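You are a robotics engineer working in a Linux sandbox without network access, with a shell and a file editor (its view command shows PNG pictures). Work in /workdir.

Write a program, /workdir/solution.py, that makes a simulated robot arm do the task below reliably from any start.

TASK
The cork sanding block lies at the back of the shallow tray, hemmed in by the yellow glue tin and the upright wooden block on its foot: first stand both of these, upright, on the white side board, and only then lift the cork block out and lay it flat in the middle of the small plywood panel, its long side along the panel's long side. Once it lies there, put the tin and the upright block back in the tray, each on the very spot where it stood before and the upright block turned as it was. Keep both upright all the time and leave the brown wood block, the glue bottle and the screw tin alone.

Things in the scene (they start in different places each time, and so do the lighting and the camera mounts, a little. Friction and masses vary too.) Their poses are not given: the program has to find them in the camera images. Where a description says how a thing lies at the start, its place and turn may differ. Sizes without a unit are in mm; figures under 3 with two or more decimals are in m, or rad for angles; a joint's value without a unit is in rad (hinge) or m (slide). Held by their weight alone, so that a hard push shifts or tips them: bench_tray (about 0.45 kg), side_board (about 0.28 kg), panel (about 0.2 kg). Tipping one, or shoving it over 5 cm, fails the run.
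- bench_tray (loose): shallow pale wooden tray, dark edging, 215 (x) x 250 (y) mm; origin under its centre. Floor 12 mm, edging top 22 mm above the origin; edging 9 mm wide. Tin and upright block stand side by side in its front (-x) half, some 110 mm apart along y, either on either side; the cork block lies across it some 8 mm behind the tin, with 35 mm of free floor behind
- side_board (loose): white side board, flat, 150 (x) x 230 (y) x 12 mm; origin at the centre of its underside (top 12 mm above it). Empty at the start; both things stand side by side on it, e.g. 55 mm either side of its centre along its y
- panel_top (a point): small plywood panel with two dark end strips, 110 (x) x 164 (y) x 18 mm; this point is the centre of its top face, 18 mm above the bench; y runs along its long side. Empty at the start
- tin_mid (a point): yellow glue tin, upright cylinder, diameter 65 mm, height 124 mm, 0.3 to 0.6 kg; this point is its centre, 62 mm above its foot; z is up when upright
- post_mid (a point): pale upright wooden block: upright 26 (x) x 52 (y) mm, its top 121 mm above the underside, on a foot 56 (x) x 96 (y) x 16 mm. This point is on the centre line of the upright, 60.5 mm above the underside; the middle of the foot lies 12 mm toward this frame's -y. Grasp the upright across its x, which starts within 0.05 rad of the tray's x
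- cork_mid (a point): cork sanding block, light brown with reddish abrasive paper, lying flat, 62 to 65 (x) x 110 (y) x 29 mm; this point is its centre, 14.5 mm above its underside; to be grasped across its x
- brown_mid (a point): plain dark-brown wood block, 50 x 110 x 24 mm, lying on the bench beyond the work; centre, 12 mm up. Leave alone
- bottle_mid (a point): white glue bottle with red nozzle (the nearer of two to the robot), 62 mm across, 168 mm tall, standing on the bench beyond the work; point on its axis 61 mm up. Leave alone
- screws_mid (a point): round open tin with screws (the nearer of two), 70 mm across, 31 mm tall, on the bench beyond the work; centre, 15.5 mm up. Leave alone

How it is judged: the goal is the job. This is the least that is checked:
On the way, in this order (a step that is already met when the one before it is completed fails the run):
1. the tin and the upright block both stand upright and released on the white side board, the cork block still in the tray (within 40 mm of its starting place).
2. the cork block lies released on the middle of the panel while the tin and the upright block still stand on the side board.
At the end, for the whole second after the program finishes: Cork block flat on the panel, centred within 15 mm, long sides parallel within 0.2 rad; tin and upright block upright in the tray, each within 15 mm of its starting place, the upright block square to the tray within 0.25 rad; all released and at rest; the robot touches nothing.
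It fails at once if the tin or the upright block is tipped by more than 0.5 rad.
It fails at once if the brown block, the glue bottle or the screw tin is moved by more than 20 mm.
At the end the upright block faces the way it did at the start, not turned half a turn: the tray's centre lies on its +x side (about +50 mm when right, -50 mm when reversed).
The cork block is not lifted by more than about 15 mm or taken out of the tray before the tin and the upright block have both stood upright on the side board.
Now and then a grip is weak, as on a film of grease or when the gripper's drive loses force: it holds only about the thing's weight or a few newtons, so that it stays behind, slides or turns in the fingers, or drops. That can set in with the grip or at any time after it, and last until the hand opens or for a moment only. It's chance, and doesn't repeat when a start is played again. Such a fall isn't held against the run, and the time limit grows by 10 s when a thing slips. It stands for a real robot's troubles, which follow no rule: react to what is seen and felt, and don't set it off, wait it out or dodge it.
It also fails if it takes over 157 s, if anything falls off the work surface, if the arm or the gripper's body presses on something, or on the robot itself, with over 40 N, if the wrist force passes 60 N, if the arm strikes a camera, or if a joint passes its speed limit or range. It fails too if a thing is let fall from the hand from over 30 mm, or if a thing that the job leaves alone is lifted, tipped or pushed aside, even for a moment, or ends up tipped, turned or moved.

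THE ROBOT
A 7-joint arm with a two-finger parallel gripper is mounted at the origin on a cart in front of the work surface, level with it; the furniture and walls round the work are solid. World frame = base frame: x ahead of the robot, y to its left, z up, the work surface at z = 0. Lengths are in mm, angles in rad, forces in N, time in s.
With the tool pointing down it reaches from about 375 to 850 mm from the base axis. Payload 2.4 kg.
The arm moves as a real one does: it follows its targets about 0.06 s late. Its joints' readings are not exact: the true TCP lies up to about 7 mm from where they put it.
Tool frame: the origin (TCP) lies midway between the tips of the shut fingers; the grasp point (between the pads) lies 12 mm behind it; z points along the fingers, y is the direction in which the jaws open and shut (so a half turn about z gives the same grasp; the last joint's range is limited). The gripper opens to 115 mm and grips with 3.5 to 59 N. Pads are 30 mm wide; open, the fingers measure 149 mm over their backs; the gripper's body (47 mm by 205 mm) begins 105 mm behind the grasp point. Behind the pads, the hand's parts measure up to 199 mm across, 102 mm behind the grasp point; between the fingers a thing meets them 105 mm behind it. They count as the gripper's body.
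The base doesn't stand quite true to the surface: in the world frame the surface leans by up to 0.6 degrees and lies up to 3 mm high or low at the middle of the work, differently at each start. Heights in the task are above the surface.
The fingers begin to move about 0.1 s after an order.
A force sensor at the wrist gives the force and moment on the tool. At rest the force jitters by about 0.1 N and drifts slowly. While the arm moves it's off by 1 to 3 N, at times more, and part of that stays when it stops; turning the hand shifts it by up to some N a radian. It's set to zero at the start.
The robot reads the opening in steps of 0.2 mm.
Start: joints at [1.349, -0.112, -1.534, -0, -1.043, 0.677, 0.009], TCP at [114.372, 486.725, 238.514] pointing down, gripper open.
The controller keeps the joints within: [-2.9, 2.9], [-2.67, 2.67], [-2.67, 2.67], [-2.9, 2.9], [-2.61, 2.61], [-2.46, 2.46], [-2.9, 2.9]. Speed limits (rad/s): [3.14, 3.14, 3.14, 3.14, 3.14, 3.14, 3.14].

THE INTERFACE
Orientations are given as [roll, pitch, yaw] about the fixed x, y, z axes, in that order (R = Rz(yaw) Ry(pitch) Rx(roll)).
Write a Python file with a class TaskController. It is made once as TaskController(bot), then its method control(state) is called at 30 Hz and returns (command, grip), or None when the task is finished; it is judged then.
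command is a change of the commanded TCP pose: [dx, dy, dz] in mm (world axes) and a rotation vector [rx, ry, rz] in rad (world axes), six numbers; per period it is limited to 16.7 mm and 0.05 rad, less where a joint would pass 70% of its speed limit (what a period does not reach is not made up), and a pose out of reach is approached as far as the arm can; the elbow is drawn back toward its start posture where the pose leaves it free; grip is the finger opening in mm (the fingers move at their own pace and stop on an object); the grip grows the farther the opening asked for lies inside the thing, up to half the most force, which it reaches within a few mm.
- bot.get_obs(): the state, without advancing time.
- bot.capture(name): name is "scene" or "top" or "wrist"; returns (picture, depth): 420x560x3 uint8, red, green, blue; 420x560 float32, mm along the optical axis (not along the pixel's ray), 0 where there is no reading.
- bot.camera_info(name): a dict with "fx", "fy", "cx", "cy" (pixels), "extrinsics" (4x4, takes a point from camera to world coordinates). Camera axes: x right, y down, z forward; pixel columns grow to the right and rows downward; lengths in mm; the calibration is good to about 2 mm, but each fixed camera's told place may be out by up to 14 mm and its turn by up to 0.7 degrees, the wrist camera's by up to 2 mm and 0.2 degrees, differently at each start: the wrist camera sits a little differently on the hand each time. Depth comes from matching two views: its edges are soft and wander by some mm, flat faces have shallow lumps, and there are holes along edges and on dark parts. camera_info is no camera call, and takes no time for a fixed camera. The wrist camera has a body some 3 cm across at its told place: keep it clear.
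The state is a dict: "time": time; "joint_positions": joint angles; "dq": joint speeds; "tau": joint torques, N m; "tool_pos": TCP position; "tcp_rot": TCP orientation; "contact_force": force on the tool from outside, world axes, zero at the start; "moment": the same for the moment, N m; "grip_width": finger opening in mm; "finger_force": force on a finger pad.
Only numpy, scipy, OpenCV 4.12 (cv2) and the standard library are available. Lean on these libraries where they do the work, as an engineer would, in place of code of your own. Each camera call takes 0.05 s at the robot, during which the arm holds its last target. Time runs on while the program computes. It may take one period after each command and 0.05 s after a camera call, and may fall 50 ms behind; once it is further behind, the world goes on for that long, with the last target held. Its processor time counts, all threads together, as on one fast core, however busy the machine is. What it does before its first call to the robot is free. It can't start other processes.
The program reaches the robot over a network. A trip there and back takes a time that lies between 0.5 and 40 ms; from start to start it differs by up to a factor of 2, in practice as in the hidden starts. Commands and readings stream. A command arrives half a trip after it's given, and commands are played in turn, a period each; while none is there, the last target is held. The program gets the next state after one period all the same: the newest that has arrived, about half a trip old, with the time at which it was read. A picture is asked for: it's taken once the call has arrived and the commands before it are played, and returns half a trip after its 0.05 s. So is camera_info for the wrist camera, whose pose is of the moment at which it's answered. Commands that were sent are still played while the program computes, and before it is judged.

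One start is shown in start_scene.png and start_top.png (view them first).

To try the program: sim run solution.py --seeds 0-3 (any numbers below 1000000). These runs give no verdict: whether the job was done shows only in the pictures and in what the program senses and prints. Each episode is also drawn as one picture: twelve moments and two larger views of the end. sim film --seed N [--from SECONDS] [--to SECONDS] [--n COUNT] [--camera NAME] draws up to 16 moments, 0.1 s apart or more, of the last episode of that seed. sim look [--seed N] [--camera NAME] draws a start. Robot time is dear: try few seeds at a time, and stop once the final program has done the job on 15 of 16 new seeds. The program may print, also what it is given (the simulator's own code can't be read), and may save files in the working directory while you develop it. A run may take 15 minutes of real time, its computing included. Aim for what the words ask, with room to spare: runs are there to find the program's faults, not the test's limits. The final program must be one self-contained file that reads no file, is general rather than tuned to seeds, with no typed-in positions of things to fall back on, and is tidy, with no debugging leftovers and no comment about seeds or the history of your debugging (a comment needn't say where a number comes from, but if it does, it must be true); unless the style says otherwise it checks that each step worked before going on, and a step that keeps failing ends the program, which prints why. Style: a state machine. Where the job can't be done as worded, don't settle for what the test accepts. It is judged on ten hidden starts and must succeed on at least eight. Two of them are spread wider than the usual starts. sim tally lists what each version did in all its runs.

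View /workdir/start_scene.png

View /workdir/start_top.png

```bash
cd /workdir; ls -la; sim --help; sim run --help; sim look --help; sim film --help; nproc; python3 -c "import cv2,scipy,numpy;print(cv2.__version__)"
```

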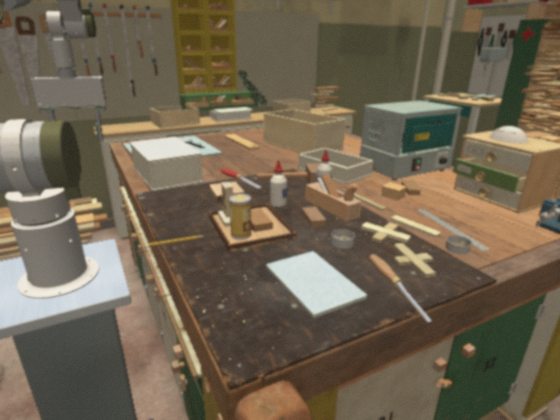

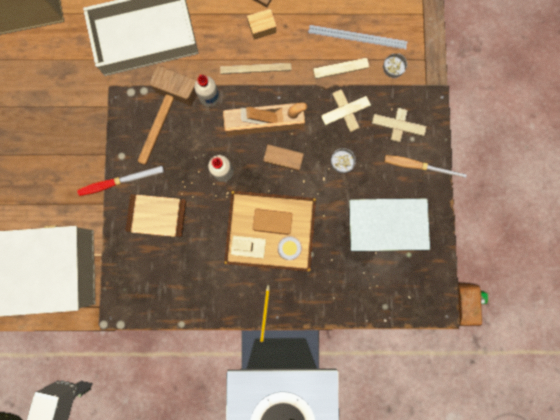

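```text
total 708
drwxr-xr-x  3 agent agent   4096 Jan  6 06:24 .
drwxr-xr-x 23 root  root    4096 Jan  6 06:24 ..
drwxr-xr-x  2 agent agent   4096 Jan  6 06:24 pics
-rw-r--r--  1 agent agent 359461 Jan  1  1970 start_scene.png
-rw-r--r--  1 agent agent 348787 Jan  1  1970 start_top.png
usage: sim [-h] {run,look,film,tally} ...

positional arguments:
  {run,look,film,tally}

options:
  -h, --help            show this help message and exit
usage: sim run [-h] [--seeds SEEDS] [--film] program

positional arguments:
  program

options:
  -h, --help     show this help message and exit
  --seeds SEEDS
  --film
usage: sim look [-h] [--seed SEED] [--camera CAMERA]

options:
  -h, --help       show this help message and exit
  --seed SEED
  --camera CAMERA
usage: sim film [-h] [--seed SEED] [--from START] [--to STOP] [--n N]
                [--camera CAMERA]

options:
  -h, --help       show this help message and exit
  --seed SEED
  --from START
  --to STOP
  --n N
  --camera CAMERA
4
4.12.0
```

```bash
cd /workdir; mkdir -p data; cat > probe.py <<'E'
import numpy as np, pickle, os, time
class TaskController:
    def __init__(s,bot):
        s.bot=bot
    def control(s,st):
        d={'st':st}
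        for n in ('scene','top','wrist'):
            d[n]=(s.bot.capture(n),s.bot.camera_info(n))
        k=len([f for f in os.listdir('data') if f.startswith('p')])
        pickle.dump(d,open(f'data/p{k}.pkl','wb'))
        if k==0:
            print(st)
            for n in ('scene','top','wrist'): print(n,d[n][1])
        return None
E
sim run probe.py --seeds 0-0; ls data pics; sim look --seed 1 --camera top
```

```text
seed 0: ran (1.48 s)
  peaks (forces smoothed over 0.04 s; joint_speed as a share of its limit): {'wrist_N': 0.06, 'joint_speed': 0.0}
  printed:
    {'time': 0.0, 'joint_positions': array([ 1.34880535e+00, -1.06303162e-01, -1.53372436e+00,  3.12947486e-05,
           -1.04559762e+00,  6.76850749e-01,  8.81224136e-03]), 'dq': array([-5.13995787e-04, -4.81425112e-05,  4.90403251e-04,  8.23370967e-04,
            5.47868574e-04,  4.14366755e-05,  1.85704021e-04]), 'tau': array([-4.86756296e-04, -3.44005999e+01,  4.84461160e+01, -4.08910135e+00,
            2.86078654e+00,  6.42738468e-02,  5.55487264e-03]), 'tool_pos': array([113.9696565 , 485.02044228, 235.43301321]), 'tcp_rot': array([-3.14155069, -0.00827687, -1.80159512]), 'contact_force': array([0., 0., 0.]), 'moment': array([-0.00181094, -0.00117138, -0.00272394]), 'finger_force': 0.0, 'grip_width': 115.32000000000001}
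    scene {'fx': 378.3700462641544, 'fy': 378.3700462641544, 'cx': 272.9866627337299, 'cy': 208.05231880152027, 'extrinsics': array([[ 8.90018638e-01, -2.07635129e-01,  4.05899590e-01,
             1.31829313e+02],
           [-4.54363361e-01, -3.30338391e-01,  8.27303139e-01,
            -9.93111702e+02],
           [-3.76929765e-02, -9.20741115e-01, -3.88349120e-01,
             5.44689748e+02],
           [ 0.00000000e+00,  0.00000000e+00,  0.00000000e+00,
             1.00000000e+00]])}
    top {'fx': 469.31576306779556, 'fy': 469.31576306779556, 'cx': 278.9135090595353, 'cy': 204.92030652748565, 'extrinsics': array([[-3.02559817e-03, -9.94661569e-01,  1.03146545e-01,
             5.04230738e+02],
           [-9.99985858e-01,  3.46056015e-03,  4.03824290e-03,
             1.42117018e+01],
           [-4.37362984e-03, -1.03132869e-01, -9.94657973e-01,
             1.38678524e+03],
           [ 0.00000000e+00,  0.00000000e+00,  0.00000000e+00,
             1.00000000e+00]])}
    wrist {'fx': 444.1275933837608, 'fy': 444.1275933837608, 'cx': 281.4675327839127, 'cy': 209.25175340975375, 'extrinsics': array([[ 9.73542724e-01, -2.22138700e-01, -5.35626905e-02,
             1.07017814e+02],
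           [-2.28505047e-01, -9.46504183e-01, -2.27849237e-01,
             5.60401472e+02],
           [-8.31773241e-05,  2.34060313e-01, -9.72222075e-01,
             4.27039626e+02],
           [ 0.00000000e+00,  0.00000000e+00,  0.00000000e+00,
             1.00000000e+00]])}
1 run
data:
p0.pkl

pics:
picture: /workdir/pics/look_1.png
```

```bash
cd /workdir; sim run probe.py --seeds 1-11 | grep -c ran; cat > v.py <<'E'
import pickle,cv2,numpy as np
ims=[]
for k in range(12):
    d=pickle.load(open(f'data/p{k}.pkl','rb'))
    ims.append(d['top'][0][0][...,::-1]); print(np.round(d['top'][1]['extrinsics'][:3,3]), np.round(d['top'][1]['fx']))
cv2.imwrite('m.png',np.vstack([np.hstack(ims[i*3:i*3+3]) for i in range(4)]))
E
python3 v.py
```

View /workdir/m.png

```text
11
[ 504.   14. 1387.] 469.0
[ 505.   15. 1374.] 469.0
[ 485.   -7. 1410.] 469.0
[ 4.880e+02 -1.000e+00  1.401e+03] 469.0
[ 505.   15. 1370.] 469.0
[ 474.   -2. 1399.] 469.0
[ 488.   -8. 1406.] 469.0
[ 486.    9. 1372.] 469.0
[ 478.   14. 1399.] 469.0
[ 485.   15. 1403.] 469.0
[ 466.   13. 1371.] 469.0
[ 497.   -4. 1408.] 469.0
```

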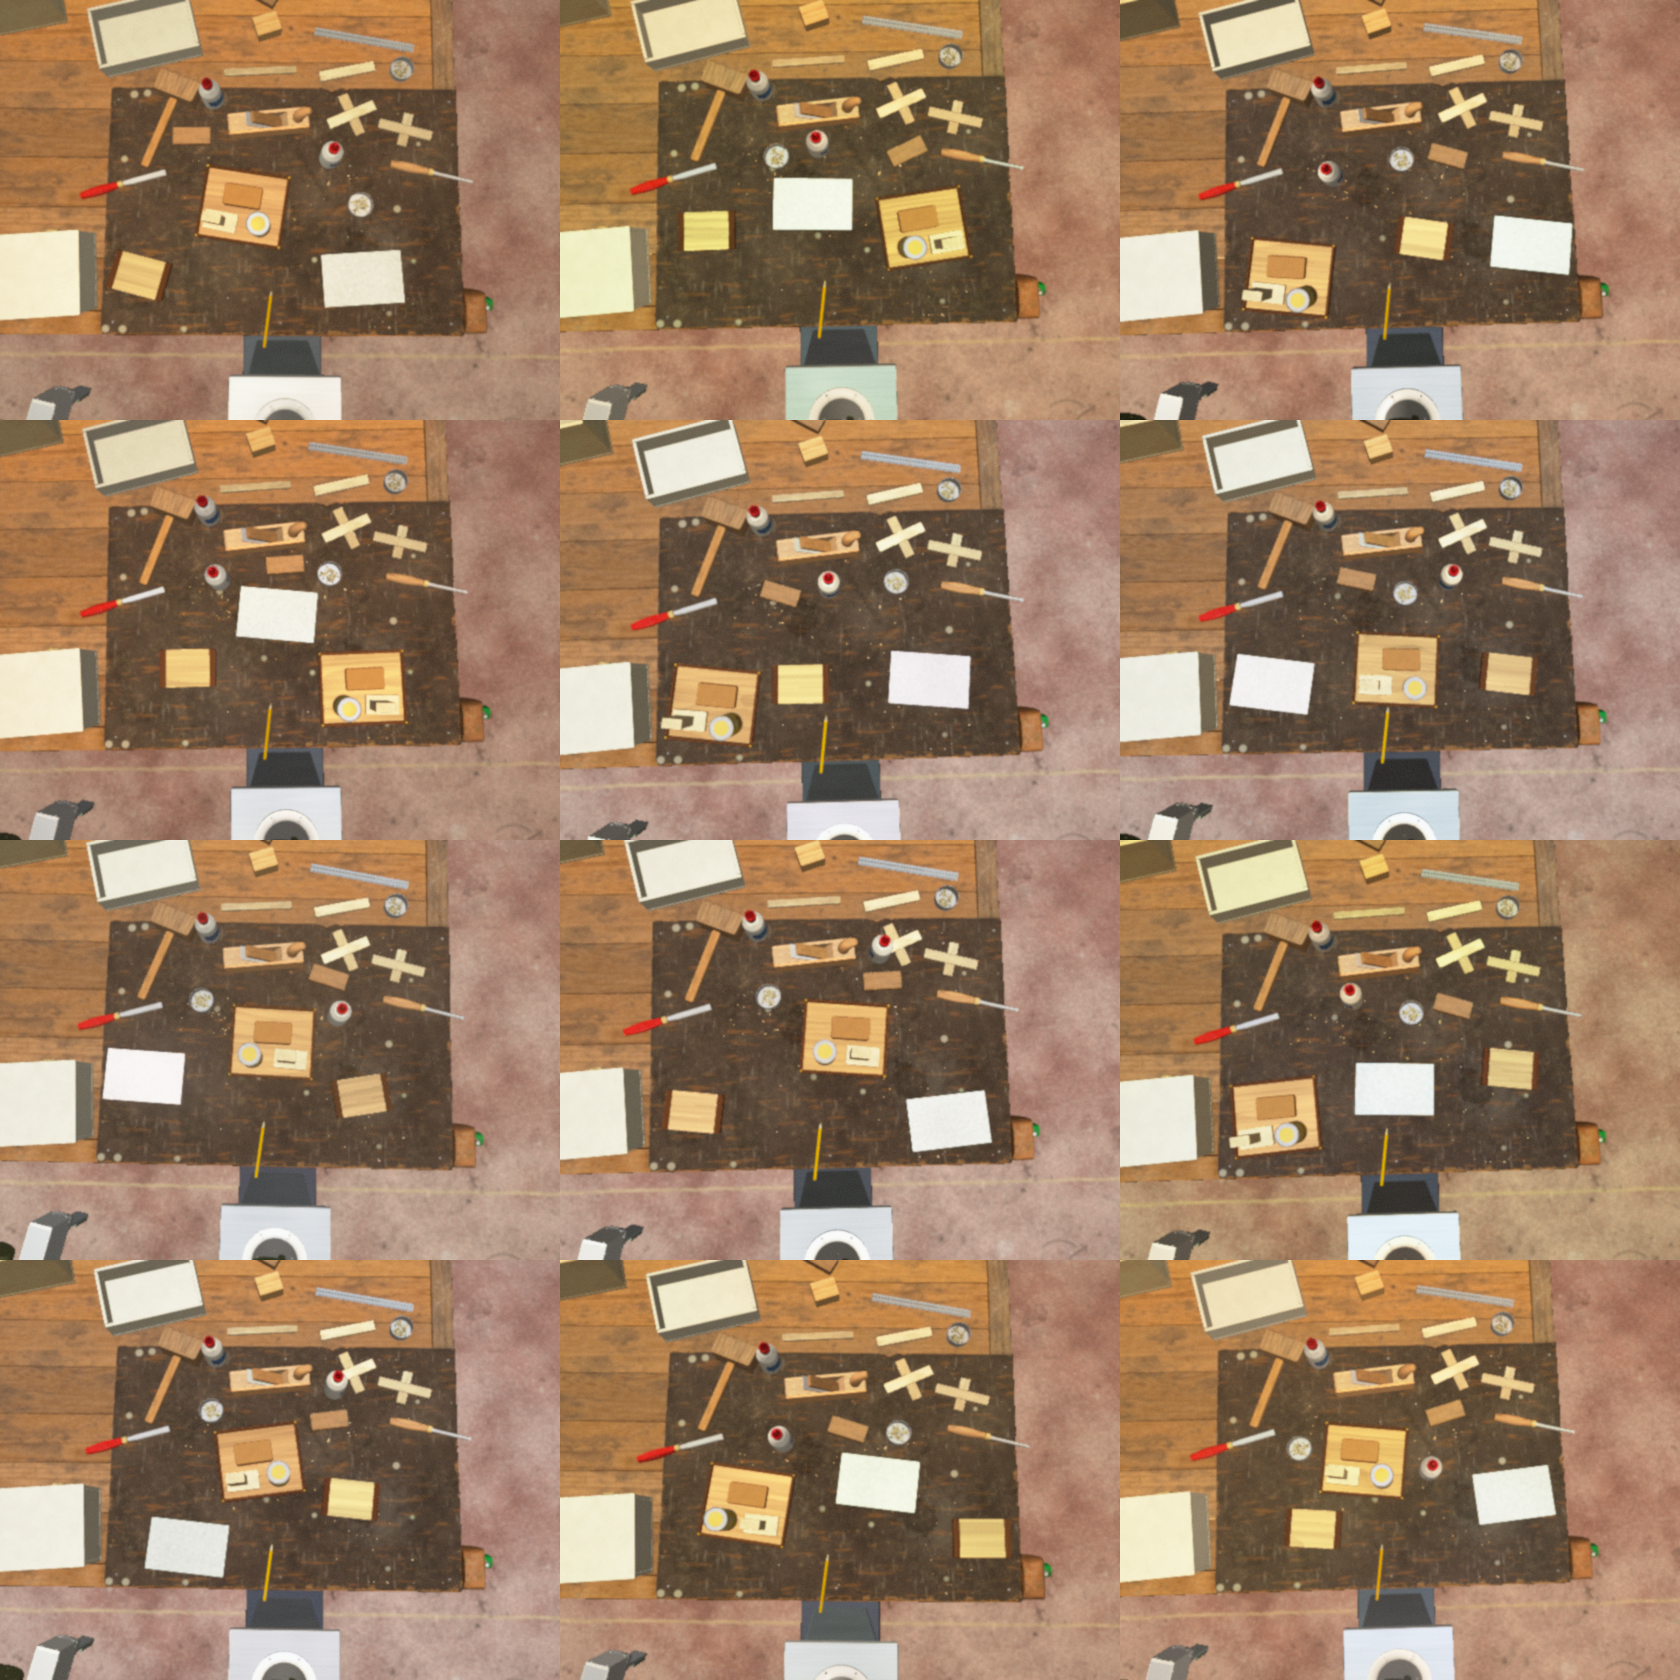

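```bash
cd /workdir; cat > v.py <<'E'
import pickle,cv2,numpy as np
def cloud(dep,ci):
    v,u=np.mgrid[:420,:560]
    P=np.stack([(u-ci['cx'])/ci['fx']*dep,(v-ci['cy'])/ci['fy']*dep,dep],-1)
    T=ci['extrinsics'];return P@T[:3,:3].T+T[:3,3]
if __name__=='__main__':
  rows=[]
  for k in (0,4):
    d=pickle.load(open(f'data/p{k}.pkl','rb'))
    (im,dep),ci=d['top'];P=cloud(dep,ci)
    h=cv2.applyColorMap(np.clip((P[...,2]+20)*4,0,255).astype(np.uint8),cv2.COLORMAP_TURBO);h[dep==0]=0
    rows.append(np.hstack([cv2.resize(a[70:350,80:480],None,fx=2.2,fy=2.2,interpolation=cv2.INTER_NEAREST) for a in (im[...,::-1],h)]))
    print(P[[90,90,330,330],[115,450,105,455]].round())
  cv2.imwrite('m.png',np.vstack(rows))
  cv2.imwrite('w.png',d['wrist'][0][0][...,::-1])
E
python3 v.py
```

View /workdir/m.png

View /workdir/w.png

```text
[[1001.  518.    5.]
 [ 999. -503.   -3.]
 [ 287.  522.    7.]
 [ 284. -486.    5.]]
[[1020.  492.  -30.]
 [1288. -890. -923.]
 [ 303.  516.  -12.]
 [ 265. -490.   -8.]]
```

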